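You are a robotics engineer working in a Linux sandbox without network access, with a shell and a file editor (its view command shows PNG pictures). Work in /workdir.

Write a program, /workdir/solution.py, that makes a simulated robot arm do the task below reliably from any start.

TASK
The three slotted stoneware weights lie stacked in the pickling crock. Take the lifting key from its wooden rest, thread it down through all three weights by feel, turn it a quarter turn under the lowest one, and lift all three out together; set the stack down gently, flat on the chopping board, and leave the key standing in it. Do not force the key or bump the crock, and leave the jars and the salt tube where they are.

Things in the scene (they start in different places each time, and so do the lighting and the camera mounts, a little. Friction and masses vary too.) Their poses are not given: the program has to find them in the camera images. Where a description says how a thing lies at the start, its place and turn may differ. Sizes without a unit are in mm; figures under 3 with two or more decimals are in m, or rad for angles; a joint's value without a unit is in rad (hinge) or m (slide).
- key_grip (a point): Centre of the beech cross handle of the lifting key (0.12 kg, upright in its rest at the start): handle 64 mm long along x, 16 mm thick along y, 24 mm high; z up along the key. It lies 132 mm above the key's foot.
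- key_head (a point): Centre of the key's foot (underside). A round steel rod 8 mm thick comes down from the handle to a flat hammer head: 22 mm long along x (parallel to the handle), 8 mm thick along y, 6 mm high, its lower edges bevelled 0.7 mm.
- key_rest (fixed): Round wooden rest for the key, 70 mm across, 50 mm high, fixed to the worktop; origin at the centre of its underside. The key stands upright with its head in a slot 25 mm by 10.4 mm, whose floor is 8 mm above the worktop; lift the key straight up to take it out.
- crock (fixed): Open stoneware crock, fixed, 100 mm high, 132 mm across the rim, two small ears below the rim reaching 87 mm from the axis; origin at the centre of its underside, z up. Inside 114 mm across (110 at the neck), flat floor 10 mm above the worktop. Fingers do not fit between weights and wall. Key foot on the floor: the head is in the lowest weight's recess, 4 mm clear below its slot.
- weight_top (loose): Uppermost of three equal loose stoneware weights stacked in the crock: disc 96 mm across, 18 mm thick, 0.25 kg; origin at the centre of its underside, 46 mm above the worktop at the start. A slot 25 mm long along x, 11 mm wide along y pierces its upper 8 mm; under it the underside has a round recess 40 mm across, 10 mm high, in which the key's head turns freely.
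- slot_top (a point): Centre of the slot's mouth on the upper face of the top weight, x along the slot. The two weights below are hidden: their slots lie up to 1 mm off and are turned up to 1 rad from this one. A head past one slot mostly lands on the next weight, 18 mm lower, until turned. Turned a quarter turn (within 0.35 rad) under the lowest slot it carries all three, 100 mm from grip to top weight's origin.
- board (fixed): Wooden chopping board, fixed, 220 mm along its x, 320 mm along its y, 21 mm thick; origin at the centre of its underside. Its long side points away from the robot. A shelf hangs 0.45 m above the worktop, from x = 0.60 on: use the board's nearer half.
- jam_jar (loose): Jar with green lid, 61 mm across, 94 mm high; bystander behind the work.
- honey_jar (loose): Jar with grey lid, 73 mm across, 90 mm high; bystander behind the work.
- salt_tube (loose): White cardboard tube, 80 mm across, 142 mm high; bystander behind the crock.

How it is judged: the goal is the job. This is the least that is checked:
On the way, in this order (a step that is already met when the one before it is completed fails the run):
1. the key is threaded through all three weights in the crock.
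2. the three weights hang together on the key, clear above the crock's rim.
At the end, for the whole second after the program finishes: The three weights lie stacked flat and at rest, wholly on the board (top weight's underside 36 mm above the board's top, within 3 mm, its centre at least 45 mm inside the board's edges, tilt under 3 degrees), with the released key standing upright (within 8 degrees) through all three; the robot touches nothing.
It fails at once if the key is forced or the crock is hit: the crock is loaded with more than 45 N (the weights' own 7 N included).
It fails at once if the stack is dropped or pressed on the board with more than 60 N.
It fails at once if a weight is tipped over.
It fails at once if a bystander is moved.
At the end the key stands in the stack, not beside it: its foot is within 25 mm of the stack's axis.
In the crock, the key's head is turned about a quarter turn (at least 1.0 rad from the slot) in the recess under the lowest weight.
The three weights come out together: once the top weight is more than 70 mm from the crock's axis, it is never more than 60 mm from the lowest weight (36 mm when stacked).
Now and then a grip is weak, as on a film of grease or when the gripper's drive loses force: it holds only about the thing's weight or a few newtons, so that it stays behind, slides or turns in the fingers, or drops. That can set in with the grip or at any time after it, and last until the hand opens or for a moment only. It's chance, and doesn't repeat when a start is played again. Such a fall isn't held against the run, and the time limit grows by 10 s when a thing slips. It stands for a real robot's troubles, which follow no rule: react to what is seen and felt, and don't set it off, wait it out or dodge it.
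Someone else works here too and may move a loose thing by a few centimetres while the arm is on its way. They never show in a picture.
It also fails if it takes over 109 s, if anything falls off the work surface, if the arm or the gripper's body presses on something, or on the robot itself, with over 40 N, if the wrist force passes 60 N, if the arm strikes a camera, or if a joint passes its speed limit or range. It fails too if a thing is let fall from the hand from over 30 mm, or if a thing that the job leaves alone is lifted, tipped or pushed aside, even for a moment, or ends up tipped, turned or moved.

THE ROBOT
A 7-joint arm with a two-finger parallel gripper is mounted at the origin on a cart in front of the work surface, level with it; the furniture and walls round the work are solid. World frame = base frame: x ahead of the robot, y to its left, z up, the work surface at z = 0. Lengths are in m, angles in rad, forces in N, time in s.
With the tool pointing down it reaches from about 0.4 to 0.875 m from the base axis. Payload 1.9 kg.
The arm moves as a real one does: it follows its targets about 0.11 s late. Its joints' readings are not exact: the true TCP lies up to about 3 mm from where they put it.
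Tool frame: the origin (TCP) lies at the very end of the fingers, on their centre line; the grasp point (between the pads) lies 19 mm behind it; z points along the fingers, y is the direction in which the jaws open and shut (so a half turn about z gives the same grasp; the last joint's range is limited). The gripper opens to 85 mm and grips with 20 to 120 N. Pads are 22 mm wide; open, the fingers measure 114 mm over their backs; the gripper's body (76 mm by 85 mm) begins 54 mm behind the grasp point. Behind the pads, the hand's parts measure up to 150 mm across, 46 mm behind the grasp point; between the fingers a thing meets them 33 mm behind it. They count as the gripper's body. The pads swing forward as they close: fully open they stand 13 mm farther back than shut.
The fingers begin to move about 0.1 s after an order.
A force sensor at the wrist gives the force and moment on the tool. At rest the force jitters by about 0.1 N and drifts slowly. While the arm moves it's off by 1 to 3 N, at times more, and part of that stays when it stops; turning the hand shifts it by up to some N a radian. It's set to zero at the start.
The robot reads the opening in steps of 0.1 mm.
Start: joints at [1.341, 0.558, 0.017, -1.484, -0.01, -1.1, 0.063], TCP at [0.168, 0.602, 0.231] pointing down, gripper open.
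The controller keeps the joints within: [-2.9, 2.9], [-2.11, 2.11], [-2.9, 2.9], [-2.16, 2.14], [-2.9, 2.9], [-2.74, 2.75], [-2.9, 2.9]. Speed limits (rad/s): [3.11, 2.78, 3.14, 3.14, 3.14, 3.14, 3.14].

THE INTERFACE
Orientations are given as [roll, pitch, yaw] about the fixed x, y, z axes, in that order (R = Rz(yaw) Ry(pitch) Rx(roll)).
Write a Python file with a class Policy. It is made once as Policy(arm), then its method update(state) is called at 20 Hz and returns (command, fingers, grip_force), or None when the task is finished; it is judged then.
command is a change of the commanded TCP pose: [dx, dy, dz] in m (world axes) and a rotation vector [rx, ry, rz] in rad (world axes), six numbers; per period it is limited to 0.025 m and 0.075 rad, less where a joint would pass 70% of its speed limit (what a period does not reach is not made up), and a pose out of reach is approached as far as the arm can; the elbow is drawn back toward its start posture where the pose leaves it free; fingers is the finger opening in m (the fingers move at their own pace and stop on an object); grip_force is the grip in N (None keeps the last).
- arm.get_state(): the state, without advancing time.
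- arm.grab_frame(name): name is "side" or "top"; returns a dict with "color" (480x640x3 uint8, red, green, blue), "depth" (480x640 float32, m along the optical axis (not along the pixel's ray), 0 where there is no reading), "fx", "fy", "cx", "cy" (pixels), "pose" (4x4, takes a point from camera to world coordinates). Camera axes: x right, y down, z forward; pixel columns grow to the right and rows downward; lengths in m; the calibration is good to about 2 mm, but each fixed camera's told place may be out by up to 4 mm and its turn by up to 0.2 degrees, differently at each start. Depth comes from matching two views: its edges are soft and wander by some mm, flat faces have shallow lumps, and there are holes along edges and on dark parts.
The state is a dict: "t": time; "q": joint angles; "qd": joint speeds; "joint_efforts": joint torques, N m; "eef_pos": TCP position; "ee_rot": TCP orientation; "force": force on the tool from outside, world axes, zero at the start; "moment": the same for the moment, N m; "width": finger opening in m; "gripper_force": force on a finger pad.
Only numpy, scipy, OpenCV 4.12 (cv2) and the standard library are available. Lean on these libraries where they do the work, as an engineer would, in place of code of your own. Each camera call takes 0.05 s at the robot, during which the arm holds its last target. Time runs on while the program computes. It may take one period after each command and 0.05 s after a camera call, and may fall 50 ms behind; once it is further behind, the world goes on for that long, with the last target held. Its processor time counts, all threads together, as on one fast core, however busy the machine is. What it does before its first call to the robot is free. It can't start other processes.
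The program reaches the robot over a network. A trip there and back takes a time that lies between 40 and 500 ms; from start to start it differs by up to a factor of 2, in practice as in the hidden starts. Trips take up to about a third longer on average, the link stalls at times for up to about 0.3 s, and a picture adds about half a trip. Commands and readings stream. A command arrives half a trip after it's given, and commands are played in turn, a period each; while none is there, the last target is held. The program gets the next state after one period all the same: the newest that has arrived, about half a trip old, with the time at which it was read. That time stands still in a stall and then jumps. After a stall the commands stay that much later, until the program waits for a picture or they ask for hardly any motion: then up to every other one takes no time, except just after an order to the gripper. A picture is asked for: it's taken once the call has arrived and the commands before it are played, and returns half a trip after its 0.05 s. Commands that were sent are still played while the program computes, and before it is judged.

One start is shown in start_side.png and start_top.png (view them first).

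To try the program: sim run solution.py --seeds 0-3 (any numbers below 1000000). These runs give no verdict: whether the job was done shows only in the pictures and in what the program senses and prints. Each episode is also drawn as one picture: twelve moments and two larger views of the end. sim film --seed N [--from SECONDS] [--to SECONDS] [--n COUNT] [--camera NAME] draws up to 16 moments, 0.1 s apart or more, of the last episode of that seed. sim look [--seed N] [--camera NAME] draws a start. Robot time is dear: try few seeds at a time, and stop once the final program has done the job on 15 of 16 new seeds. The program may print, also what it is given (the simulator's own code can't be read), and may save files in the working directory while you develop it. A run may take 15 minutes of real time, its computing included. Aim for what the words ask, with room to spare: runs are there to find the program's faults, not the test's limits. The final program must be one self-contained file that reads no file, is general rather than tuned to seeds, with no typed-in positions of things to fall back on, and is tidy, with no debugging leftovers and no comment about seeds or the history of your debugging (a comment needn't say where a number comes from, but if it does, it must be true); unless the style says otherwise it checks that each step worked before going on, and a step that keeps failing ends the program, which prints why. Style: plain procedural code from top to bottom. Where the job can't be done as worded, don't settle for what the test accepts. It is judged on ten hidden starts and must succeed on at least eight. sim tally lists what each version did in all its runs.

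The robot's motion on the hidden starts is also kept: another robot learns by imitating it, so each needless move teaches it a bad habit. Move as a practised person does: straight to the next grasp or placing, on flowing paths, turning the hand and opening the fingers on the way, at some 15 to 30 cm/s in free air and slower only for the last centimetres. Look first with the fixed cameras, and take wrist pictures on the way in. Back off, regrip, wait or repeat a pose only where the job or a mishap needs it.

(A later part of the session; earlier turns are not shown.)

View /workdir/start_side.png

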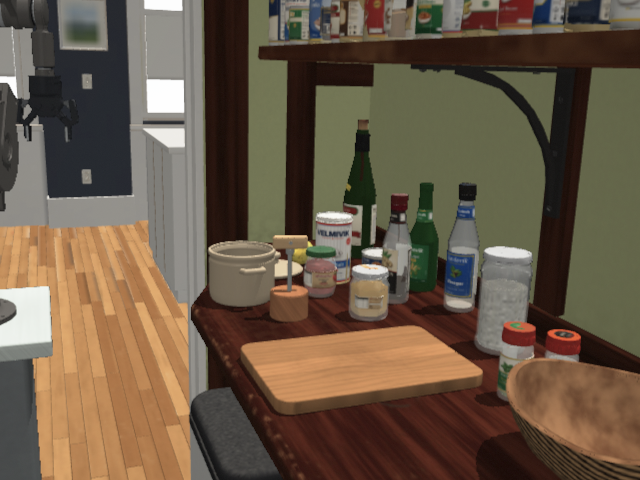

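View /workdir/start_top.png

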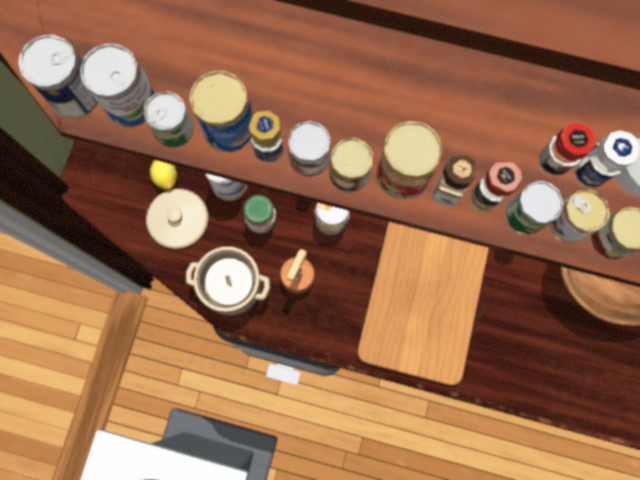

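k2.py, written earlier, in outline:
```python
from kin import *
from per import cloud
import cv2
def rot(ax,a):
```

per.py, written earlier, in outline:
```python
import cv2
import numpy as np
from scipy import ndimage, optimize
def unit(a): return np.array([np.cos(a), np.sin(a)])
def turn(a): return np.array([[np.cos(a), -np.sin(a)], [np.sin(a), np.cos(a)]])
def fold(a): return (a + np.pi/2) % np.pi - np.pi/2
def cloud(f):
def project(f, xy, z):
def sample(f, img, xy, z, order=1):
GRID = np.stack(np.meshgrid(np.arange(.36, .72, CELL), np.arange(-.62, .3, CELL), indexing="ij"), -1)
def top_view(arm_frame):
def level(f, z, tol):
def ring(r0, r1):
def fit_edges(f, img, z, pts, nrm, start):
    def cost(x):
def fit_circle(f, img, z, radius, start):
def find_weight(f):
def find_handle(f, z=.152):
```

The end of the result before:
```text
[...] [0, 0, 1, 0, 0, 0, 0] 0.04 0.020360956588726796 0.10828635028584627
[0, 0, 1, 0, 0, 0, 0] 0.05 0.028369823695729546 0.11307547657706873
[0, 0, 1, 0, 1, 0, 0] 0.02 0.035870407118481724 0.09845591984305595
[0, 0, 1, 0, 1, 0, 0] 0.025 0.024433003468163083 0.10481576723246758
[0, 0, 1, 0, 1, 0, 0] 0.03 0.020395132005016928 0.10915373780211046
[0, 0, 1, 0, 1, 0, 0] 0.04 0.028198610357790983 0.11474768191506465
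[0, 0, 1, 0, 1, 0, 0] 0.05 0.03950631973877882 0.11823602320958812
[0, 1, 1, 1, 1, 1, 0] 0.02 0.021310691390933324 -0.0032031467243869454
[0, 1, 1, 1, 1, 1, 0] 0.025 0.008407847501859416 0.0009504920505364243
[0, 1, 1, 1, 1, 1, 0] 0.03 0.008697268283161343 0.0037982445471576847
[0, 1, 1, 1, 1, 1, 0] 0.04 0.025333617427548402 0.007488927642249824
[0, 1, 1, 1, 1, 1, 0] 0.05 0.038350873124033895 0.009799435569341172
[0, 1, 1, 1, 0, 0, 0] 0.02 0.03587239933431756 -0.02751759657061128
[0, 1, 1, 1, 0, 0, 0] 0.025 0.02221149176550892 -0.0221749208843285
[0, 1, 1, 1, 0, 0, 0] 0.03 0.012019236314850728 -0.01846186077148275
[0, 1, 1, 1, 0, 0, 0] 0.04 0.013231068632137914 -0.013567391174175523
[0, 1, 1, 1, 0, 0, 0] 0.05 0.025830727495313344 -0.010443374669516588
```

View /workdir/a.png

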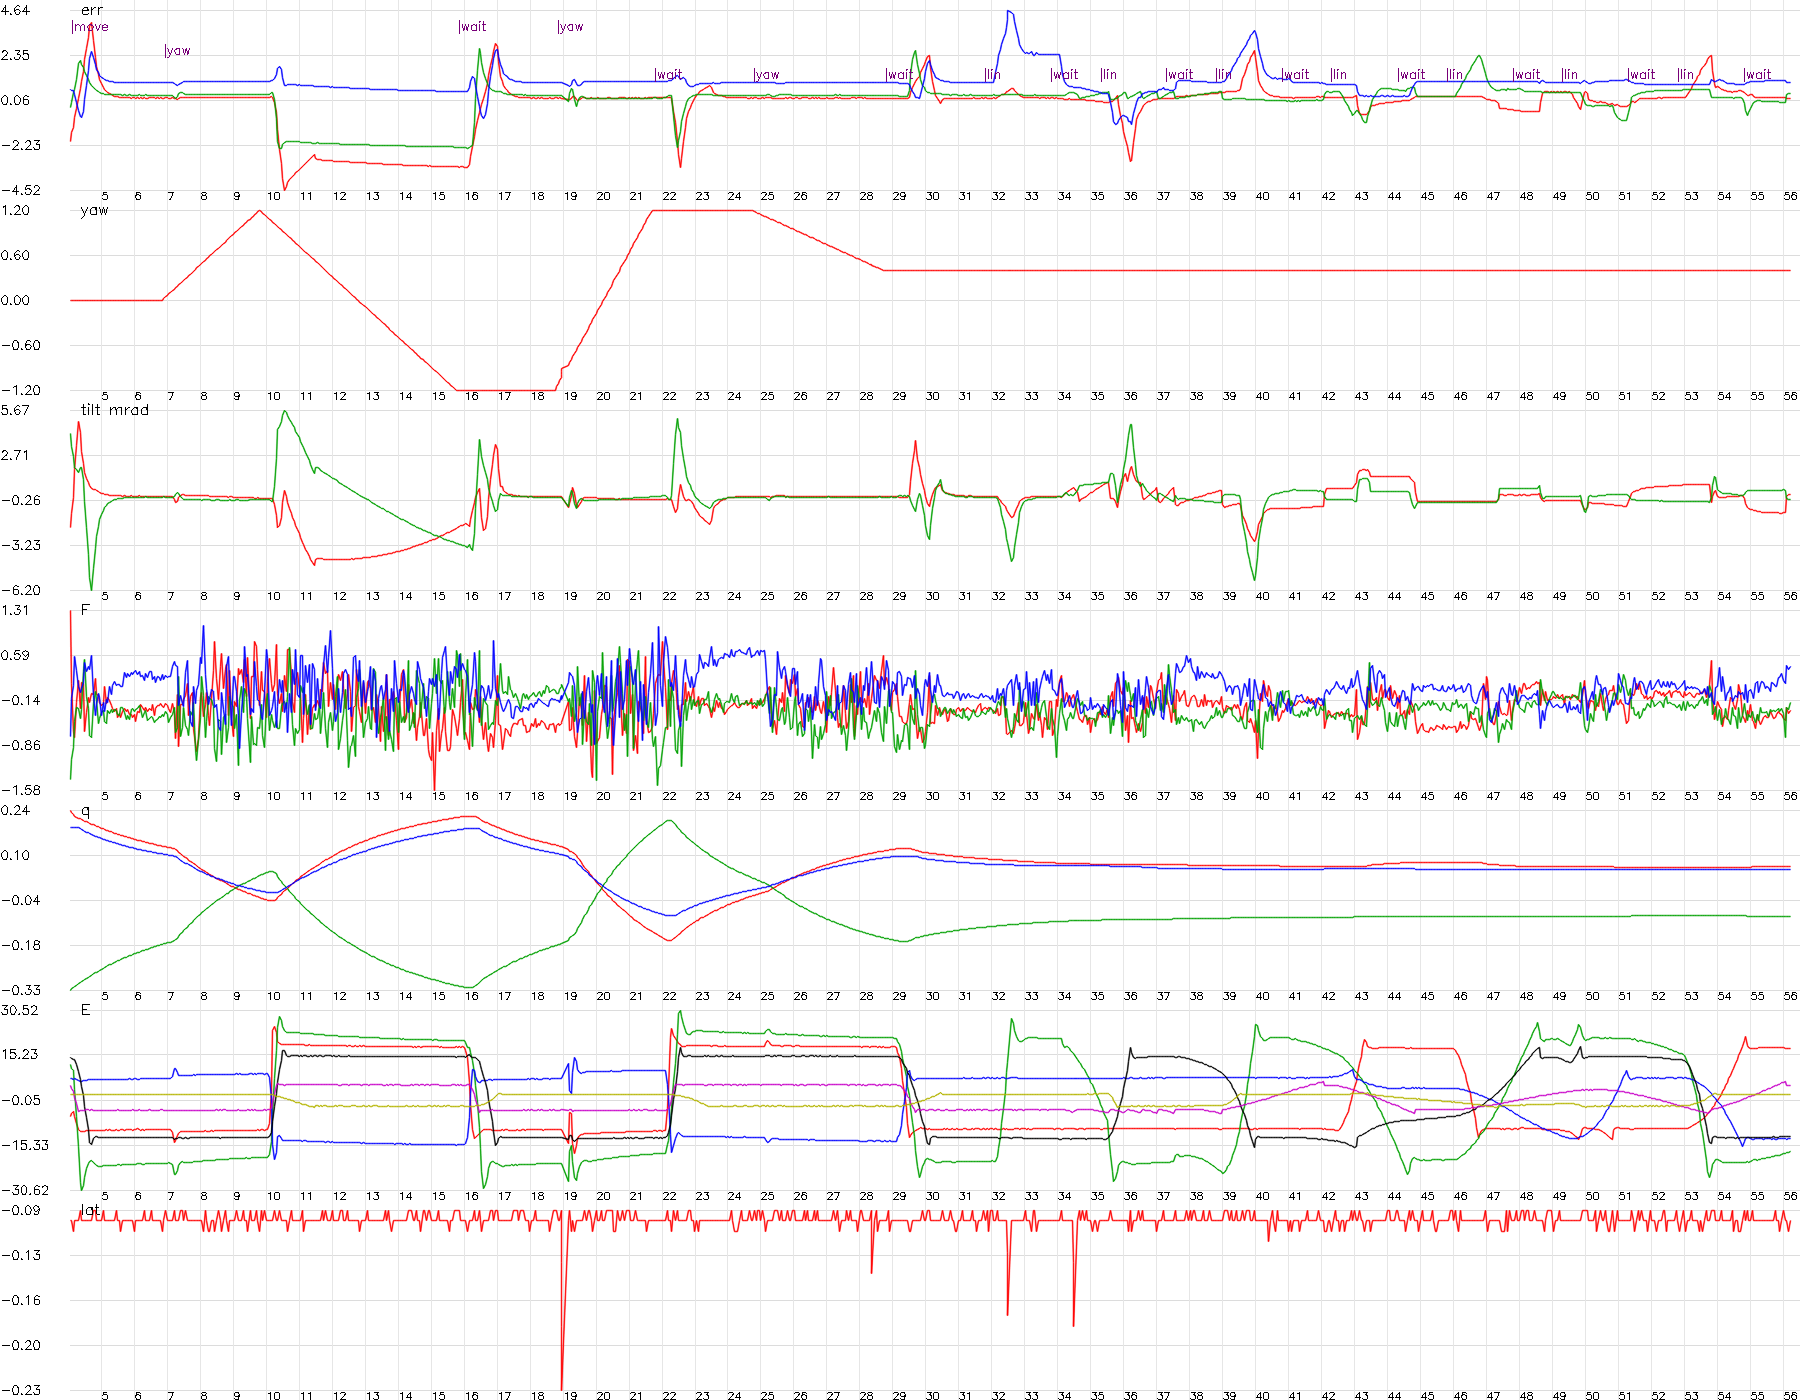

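```bash
cd /workdir; cat > k5.py <<'E'
from k2 import *
W=np.array([0,1,1,1,1,1,0])*.027; q0=q[0]
def ext(x):
    ps,Rs,_=fk(x); a=Rs[5][:,1]; e=ps[6]+.125*a
    return e[0]+.038*np.sqrt(1-a[0]**2),e[2]
def sim(path,x=None):
    x=q0.copy() if x is None else x; out=[]
    for P in path:
        R=rot('z',P[3])@rot('y',-P[4])@np.diag([1,-1,-1.])@rot('z',np.pi)
        for it in range(3):
            ps,Rs,J=fk(x); Jp=np.linalg.pinv(J); e=np.r_[P[:3]-ps[-1],Rot.from_matrix(R@Rs[-1].T).as_rotvec()]
            x=x+Jp@e+(it==0)*(np.eye(7)-Jp@J)@(W*(q0-x))
        out.append(x)
    return np.array(out)
def seg(*w):
    o=[]
    for a,b in zip(w,w[1:]):
        n=int(b[5]*20); u=np.arange(1,n+1)/n; u=u*u*(3-2*u); o+=list(np.array(a[:5])+u[:,None]*(np.array(b[:5])-a[:5]))
    return np.array(o)
S=(.168,.602,.23,1.298,0,0)
if __name__=='__main__':
  P=seg(S,(.42,.15,.23,.3,0,2),(.5444,-.1454,.19,-.1,0,2)); Q=sim(P)
  for i in range(64,80,2): print(i,P[i,:3],np.array(ext(Q[i])),Q[i,2])
  print('touch',ext(pics['touch'][1]['q']))
  for h in ((.567,-.153,-.21),(.536,-.241,-.145),(.5,-.24,-.7),(.57,-.24,-.7),(.48,-.2,-.74)):
    for b in (0,.1,.2):
        P=seg(S,(.42,.15,.23,.3,0,2),(*h[:2],.123,h[2],b,2),(*h[:2],.123,h[2],b,3)); Q=sim(P); print(h,b,np.array([ext(Q[i])[0] for i in(80,100,139)]),Q[[80,139],2])
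  for y in (-.3,-.37):
   for a,b in((0,0),(-1.5,0),(1.5,0),(1.5,1.5),(0,1.5),(0,-.5)):
    P=seg(S,(.42,.15,.23,.3,0,2),(.5,-.04,.23,a,0,2),(.5,-.04,.23,a,0,6),(.485,y,.23,b,0,2),(.485,y,.134,b,0,1),(.485,y,.134,b,0,3)); Q=sim(P); print(y,a,b,np.array([ext(Q[i])[0] for i in(199,240,260,280,319)]),Q[[240,319],2])
  P=seg(S,(.42,.15,.23,.3,0,2),(.52,-.06,.15,1,0,2),(.52,-.06,.15,1,0,6),(.52,-.06,.15,-1.5,0,4),(.52,-.06,.15,1,0,4));Q=sim(P); print(np.array([(ext(x)[0],x[2]) for x in Q[199::20]]).T)
E
python3 k5.py
```

```text
64 [ 0.505  -0.0519  0.2027] [0.5674 0.5251] -0.3176043472075797
66 [ 0.5135 -0.0721  0.1999] [0.5802 0.5223] -0.3103598109934829
68 [ 0.5214 -0.0907  0.1974] [0.5916 0.5198] -0.30240628089472094
70 [ 0.5283 -0.1073  0.1952] [0.6016 0.5176] -0.2939716447965732
72 [ 0.5343 -0.1214  0.1932] [0.6098 0.5156] -0.28528483908420676
74 [ 0.5391 -0.1327  0.1917] [0.6161 0.5141] -0.2765669051872974
76 [ 0.5424 -0.1407  0.1906] [0.6204 0.513 ] -0.26802268239438365
78 [ 0.5442 -0.1449  0.1901] [0.6224 0.5125] -0.25982989792814426
touch (np.float64(0.5798579850889328), np.float64(0.5017417034483904))
(0.567, -0.153, -0.21) 0 [0.6473 0.6428 0.6374] [-0.2296 -0.0981]
(0.567, -0.153, -0.21) 0.1 [0.6191 0.6147 0.6093] [-0.2419 -0.126 ]
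(0.567, -0.153, -0.21) 0.2 [0.5916 0.5876 0.5824] [-0.2429 -0.147 ]
(0.536, -0.241, -0.145) 0 [0.6313 0.6274 0.6228] [-0.2241 -0.0959]
(0.536, -0.241, -0.145) 0.1 [0.6041 0.6006 0.5962] [-0.2209 -0.107 ]
(0.536, -0.241, -0.145) 0.2 [0.5777 0.5747 0.5708] [-0.201  -0.1043]
(0.5, -0.24, -0.7) 0 [0.6039 0.599  0.5928] [-0.3272 -0.1517]
(0.5, -0.24, -0.7) 0.1 [0.5795 0.5745 0.568 ] [-0.3554 -0.2004]
(0.5, -0.24, -0.7) 0.2 [0.5553 0.5504 0.5436] [-0.3808 -0.2535]
(0.57, -0.24, -0.7) 0 [0.6667 0.6612 0.6547] [-0.2855 -0.0982]
(0.57, -0.24, -0.7) 0.1 [0.6422 0.6366 0.6295] [-0.322  -0.1522]
(0.57, -0.24, -0.7) 0.2 [0.6179 0.6122 0.6047] [-0.3582 -0.2123]
(0.48, -0.2, -0.74) 0 [0.5813 0.5762 0.5697] [-0.3525 -0.181 ]
(0.48, -0.2, -0.74) 0.1 [0.5566 0.5514 0.5444] [-0.3845 -0.2348]
(0.48, -0.2, -0.74) 0.2 [0.532  0.5266 0.5193] [-0.4172 -0.2975]
-0.3 0 0 [0.5456 0.5819 0.5823 0.5816 0.5809] [-0.0961 -0.0512]
-0.3 -1.5 0 [0.5473 0.5732 0.5745 0.5761 0.578 ] [ 0.1053 -0.0043]
-0.3 1.5 0 [0.544  0.5908 0.5898 0.5871 0.5837] [-0.3076 -0.0988]
-0.3 1.5 1.5 [0.544  0.5814 0.5818 0.5813 0.5807] [-0.0839 -0.0484]
-0.3 0 1.5 [0.5456 0.5726 0.574  0.5758 0.5779] [ 0.1179 -0.0013]
-0.3 0 -0.5 [0.5456 0.5851 0.585  0.5836 0.5819] [-0.1696 -0.0679]
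-0.37 0 0 [0.5456 0.5895 0.5894 0.5887 0.5879] [-0.0734 -0.0232]
-0.37 -1.5 0 [0.5473 0.5814 0.5825 0.5839 0.5855] [0.1276 0.0212]
-0.37 1.5 0 [0.544  0.5972 0.5957 0.5932 0.5902] [-0.2808 -0.0675]
-0.37 1.5 1.5 [0.544  0.5891 0.589  0.5884 0.5877] [-0.0618 -0.0207]
-0.37 0 1.5 [0.5456 0.5809 0.5821 0.5836 0.5853] [0.1397 0.0239]
-0.37 0 -0.5 [0.5456 0.5923 0.5917 0.5903 0.5887] [-0.1458 -0.0388]
[[ 0.57    0.5768  0.5895  0.598   0.5962  0.5818  0.5639  0.5516  0.5506]
 [-0.0753 -0.1633 -0.3253 -0.437  -0.4123 -0.2267  0.0045  0.1672  0.1809]]
```

```bash
cd /workdir; cat > v6.py <<'E'
import pickle
from per import *
log,pics=pickle.load(open('data/e458126.pkl','rb'))
ims=[]
for k in ('y0','y1','y2','y3','y4','touch','pre','grip'):
    fr,st=pics[k]; f=fr['top']; p=st['eef_pos']
    g=np.arange(-.07,.07,.0003); G=np.stack(np.meshgrid(g,-g),-1)
    u,v=project(f,G+p[:2],p[2]-.113); im=cv2.remap(f['color'][...,::-1].copy(),u.astype('f4'),v.astype('f4'),cv2.INTER_CUBIC)
    cv2.circle(im,(233,233),2,(0,0,255)); ims.append(im)
cv2.imwrite('a.png',np.vstack([np.hstack(ims[:4]),np.hstack(ims[4:])]))
E
python3 v6.py
```

View /workdir/a.png

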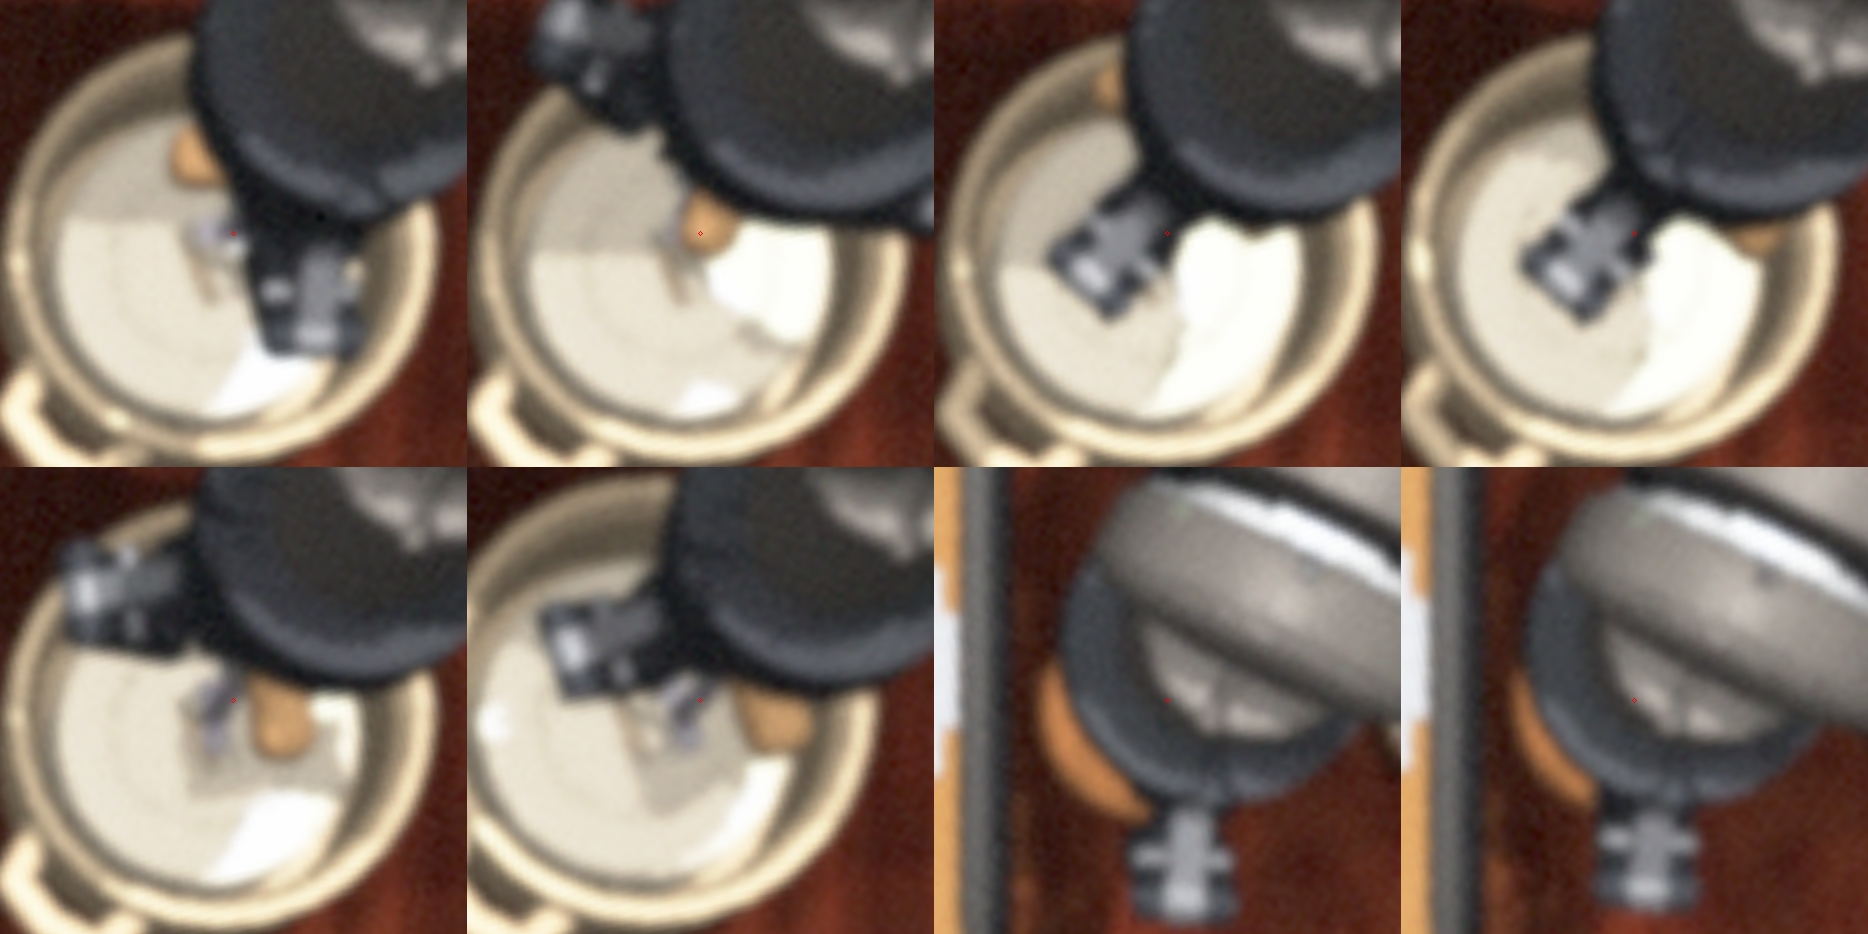

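```bash
cd /workdir; cat > v7.py <<'E'
import pickle
from per import *
from scipy.spatial.transform import Rotation as Rot
np.set_printoptions(precision=2,suppress=True,linewidth=150)
log,pics=pickle.load(open('data/e458126.pkl','rb'))
for i,(tag,st,c) in enumerate(log):
    if 15.3<st['t']<22.2 and (i%4==0 or tag=='lift'):
        foot=st['eef_pos']+Rot.from_euler('xyz',st['ee_rot']).apply([0,0,.116])
        print(tag,'%.2f'%st['t'],(foot-[.4404,-.194,0])*1000,st['force'],st['moment'][:2]/.265,st['width'])
ims=[]
for k in ('pre','grip','y0','y1','y2','y3','y4','touch'):
    fr,st=pics[k]; f=fr['side']; p=st['eef_pos']; v=p[:2]-f['pose'][:2,3]; v/=np.linalg.norm(v); a=np.array([v[1],-v[0]])
    S,Z=np.meshgrid(np.arange(-.08,.08,.0007),np.arange(.3,0,-.0005))
    u,w=project(f,p[:2]+S[...,None]*a,Z); im=cv2.remap(f['color'][...,::-1].copy(),u.astype('f4'),w.astype('f4'),cv2.INTER_LINEAR); ims.append(im)
    if k=='y0': print([im[y,x] for y,x in((200,116),(300,116),(80,90),(80,140),(480,114),(100,116))]); print(im[260,95:135].T); print(im[80,60:175:3].T)
b=np.hstack(ims); hsv=cv2.cvtColor(b,cv2.COLOR_BGR2HSV)
m=np.dstack([(hsv[...,1]<40)&(hsv[...,2]>60),hsv[...,0]*0,(hsv[...,0]>9)&(hsv[...,0]<20)&(hsv[...,1]>95)&(hsv[...,1]<150)&(hsv[...,2]>90)]).astype('u1')*255
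cv2.imwrite('a.png',np.vstack([b,m]))
E
python3 v7.py
```

View /workdir/a.png

```text
close 15.38 [-0.03  1.13  7.12] [0.62 0.87 0.21] [ 0.04 -0.08] 0.045036
close 15.58 [0.41 1.03 7.84] [0.51 1.09 0.07] [ 0.11 -0.12] 0.045036
close 15.79 [0.48 0.43 8.03] [-1.02 -1.01  9.81] [-3.04  0.91] 0.01566
close 15.98 [ 0.72 -0.11  8.13] [-0.52 -0.8   1.88] [-1.71  0.66] 0.015335999999999999
close 16.18 [0.22 0.01 8.11] [ 0.67 -1.25  3.76] [-2.32 -1.01] 0.015335999999999999
close 16.39 [0.27 0.04 8.1 ] [ 0.46 -1.62  5.56] [-2.48 -0.76] 0.015335999999999999
close 16.59 [ 0.39 -0.    8.1 ] [ 0.32 -1.35  5.84] [-2.26 -0.36] 0.015335999999999999
side 16.79 [0.35 0.02 8.1 ] [ 0.37 -1.29  5.73] [-2.35 -0.58] 0.015335999999999999
side 17.68 [0.3  0.05 8.1 ] [ 0.67 -1.45  5.47] [-2.44 -0.75] 0.015335999999999999
side 17.88 [0.3  0.05 8.1 ] [ 0.59 -1.41  5.45] [-2.48 -0.71] 0.015335999999999999
side 18.08 [0.6  0.23 8.12] [ 0.33 -3.24  4.91] [-3.71  0.19] 0.015335999999999999
side 18.28 [0.41 0.46 8.11] [ 0.92 -4.48  4.55] [-5.08 -0.51] 0.015335999999999999
side 18.48 [0.39 0.64 8.12] [ 1.14 -5.44  4.36] [-6.19 -0.58] 0.015335999999999999
side 18.68 [0.36 0.79 8.13] [ 0.9  -6.27  3.75] [-6.92 -0.67] 0.015335999999999999
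side 18.88 [0.35 0.93 8.14] [ 0.77 -6.97  3.48] [-7.61 -0.58] 0.015335999999999999
side 19.08 [0.4  1.05 8.14] [ 0.56 -7.61  3.4 ] [-8.2  -0.21] 0.015335999999999999
side 19.28 [0.44 0.91 8.11] [ 0.31 -6.25  6.65] [-7.15 -0.09] 0.015335999999999999
side 19.48 [0.33 0.36 8.04] [ 0.76 -2.86 14.77] [-4.18 -0.6 ] 0.015335999999999999
side 19.68 [ 0.14 -0.39  7.97] [ 1.35  0.27 23.5 ] [-0.88 -1.26] 0.015335999999999999
side 19.88 [ 0.08 -0.92  7.98] [ 1.66  2.53 22.2 ] [ 1.83 -1.88] 0.015335999999999999
side 20.08 [ 0.06 -1.25  7.93] [ 1.71  4.4  29.73] [ 3.95 -2.07] 0.015335999999999999
side 20.28 [ 0.19 -1.16  7.98] [ 1.47  3.56 23.07] [ 3.02 -1.63] 0.015335999999999999
side 20.48 [ 0.27 -1.23  7.98] [ 1.34  4.05 24.07] [ 3.48 -1.33] 0.015335999999999999
side 20.68 [ 0.35 -1.16  8.  ] [ 0.82  3.54 21.23] [ 2.93 -0.98] 0.015335999999999999
side 20.88 [ 0.54 -0.88  8.05] [ 0.24  2.05 14.38] [ 1.2  -0.18] 0.015335999999999999
lift 21.08 [ 0.69 -0.68  8.07] [-0.46  1.52 11.1 ] [0.24 0.39] 0.015335999999999999
lift 21.13 [ 0.65 -0.85  8.09] [-0.51  2.22  9.54] [1.31 0.11] 0.015335999999999999
lift 21.18 [ 0.7  -0.79  8.08] [-0.53  1.91 10.34] [0.78 0.36] 0.015335999999999999
lift 21.23 [ 0.72 -0.78  8.07] [-0.62  1.65 10.83] [0.69 0.46] 0.015335999999999999
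lift 21.28 [ 0.74 -0.78  8.08] [-0.69  1.69 11.07] [0.68 0.5 ] 0.015335999999999999
lift 21.33 [ 0.76 -0.77  8.07] [-0.85  1.53 11.39] [0.65 0.55] 0.015335999999999999
lift 21.38 [ 0.78 -0.76  8.1 ] [-0.65  1.45  8.64] [0.62 0.58] 0.015335999999999999
lift 21.43 [ 0.92 -0.69  8.27] [ 0.12  1.   -0.86] [0.04 0.07] 0.015335999999999999
lift 21.48 [ 0.93 -0.56  8.82] [ 0.43  1.1  -0.95] [ 0.02 -0.16] 0.015335999999999999
lift 21.53 [-0.54 -0.18  9.99] [-0.25  0.35 -1.82] [-0.77 -0.01] 0.015335999999999999
lift 21.58 [-2.    0.13 11.83] [ 1.2  -0.59 -1.3 ] [-1.9  -2.24] 0.015335999999999999
lift 21.63 [-2.93  0.45 14.24] [ 4.05 -2.62 -2.41] [-3.48 -3.81] 0.015335999999999999
lift 21.68 [-4.13  0.83 16.72] [ 4.19 -3.15 -2.47] [-4.83 -4.15] 0.015335999999999999
lift 21.73 [-4.17  1.1  21.45] [ 2.56 -4.01 -3.78] [-5.52 -3.5 ] 0.015335999999999999
lift 21.78 [-3.74  1.32 25.99] [ 1.73 -4.5  -2.52] [-6.22 -2.01] 0.015335999999999999
lift 21.82 [-3.63  1.61 29.9 ] [ 1.26 -4.92 -2.9 ] [-6.95 -1.56] 0.015335999999999999
lift 21.88 [-3.48  1.97 35.62] [ 0.57 -6.1  -2.79] [-7.8  -1.04] 0.015335999999999999
lift 21.93 [-3.38  2.18 40.82] [ 0.6  -5.99 -1.63] [-8.2  -0.82] 0.015335999999999999
lift 21.98 [-3.44  2.09 45.36] [ 0.84 -6.03 -1.25] [-7.71 -0.99] 0.015335999999999999
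lift 22.03 [-3.81  2.53 51.9 ] [ 1.4   2.8  -1.63] [-0.01  0.17] 0.015335999999999999
lift 22.08 [-4.39  3.98 57.51] [-0.14  1.66 -0.71] [0.22 0.08] 0.015335999999999999
lift 22.13 [-3.65  3.77 63.65] [-0.15  1.39 -1.61] [ 0.12 -0.07] 0.015335999999999999
lift 22.17 [-2.96  3.19 67.93] [ 1.02  1.91 -1.48] [ 0.08 -0.04] 0.015335999999999999
[array([106, 107, 110], dtype=uint8), array([107, 106, 111], dtype=uint8), array([ 83, 114, 143], dtype=uint8), array([ 82, 112, 140], dtype=uint8), array([ 96, 118, 133], dtype=uint8), array([36, 39, 39], dtype=uint8)]
[[ 25  24  25  25  27  30  34  44  56  66  75  84  88  88  89  90  92  94  98 102 104 105 106 105 103 101  97  94  92  90  89  89  90  90  90  89
   89  89  89  89]
 [ 33  33  34  34  37  42  47  61  78  93 105 118 123 124 125 123 122 119 113 107 105 106 107 105 103 102 103 104 109 117 126 126 127 127 127 126
  126 126 126 126]
 [ 48  48  49  50  52  56  60  71  85  98 108 119 123 123 124 123 122 120 115 111 109 110 110 109 107 106 106 105 110 117 125 125 126 126 126 125
  125 126 126 126]]
[[ 27  26  25  29  59  81  84  84  83  83  83  83  85 100 114  93  34  37  39  42  38  38  59  91  88  81  81  82  80  81  81  80  80  77  87  89
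   89  89  90]
 [ 34  34  33  39  81 111 114 114 114 115 114 114 111 107 117  96  37  39  41  45  41  40  62 101 113 112 111 112 111 112 112 111 111 107 123 125
  126 127 127]
 [ 51  50  46  51 102 139 143 143 143 143 143 142 136 112 118  96  37  39  41  45  40  39  63 110 136 140 140 140 139 140 140 140 140 127 123 124
  125 126 126]]
```

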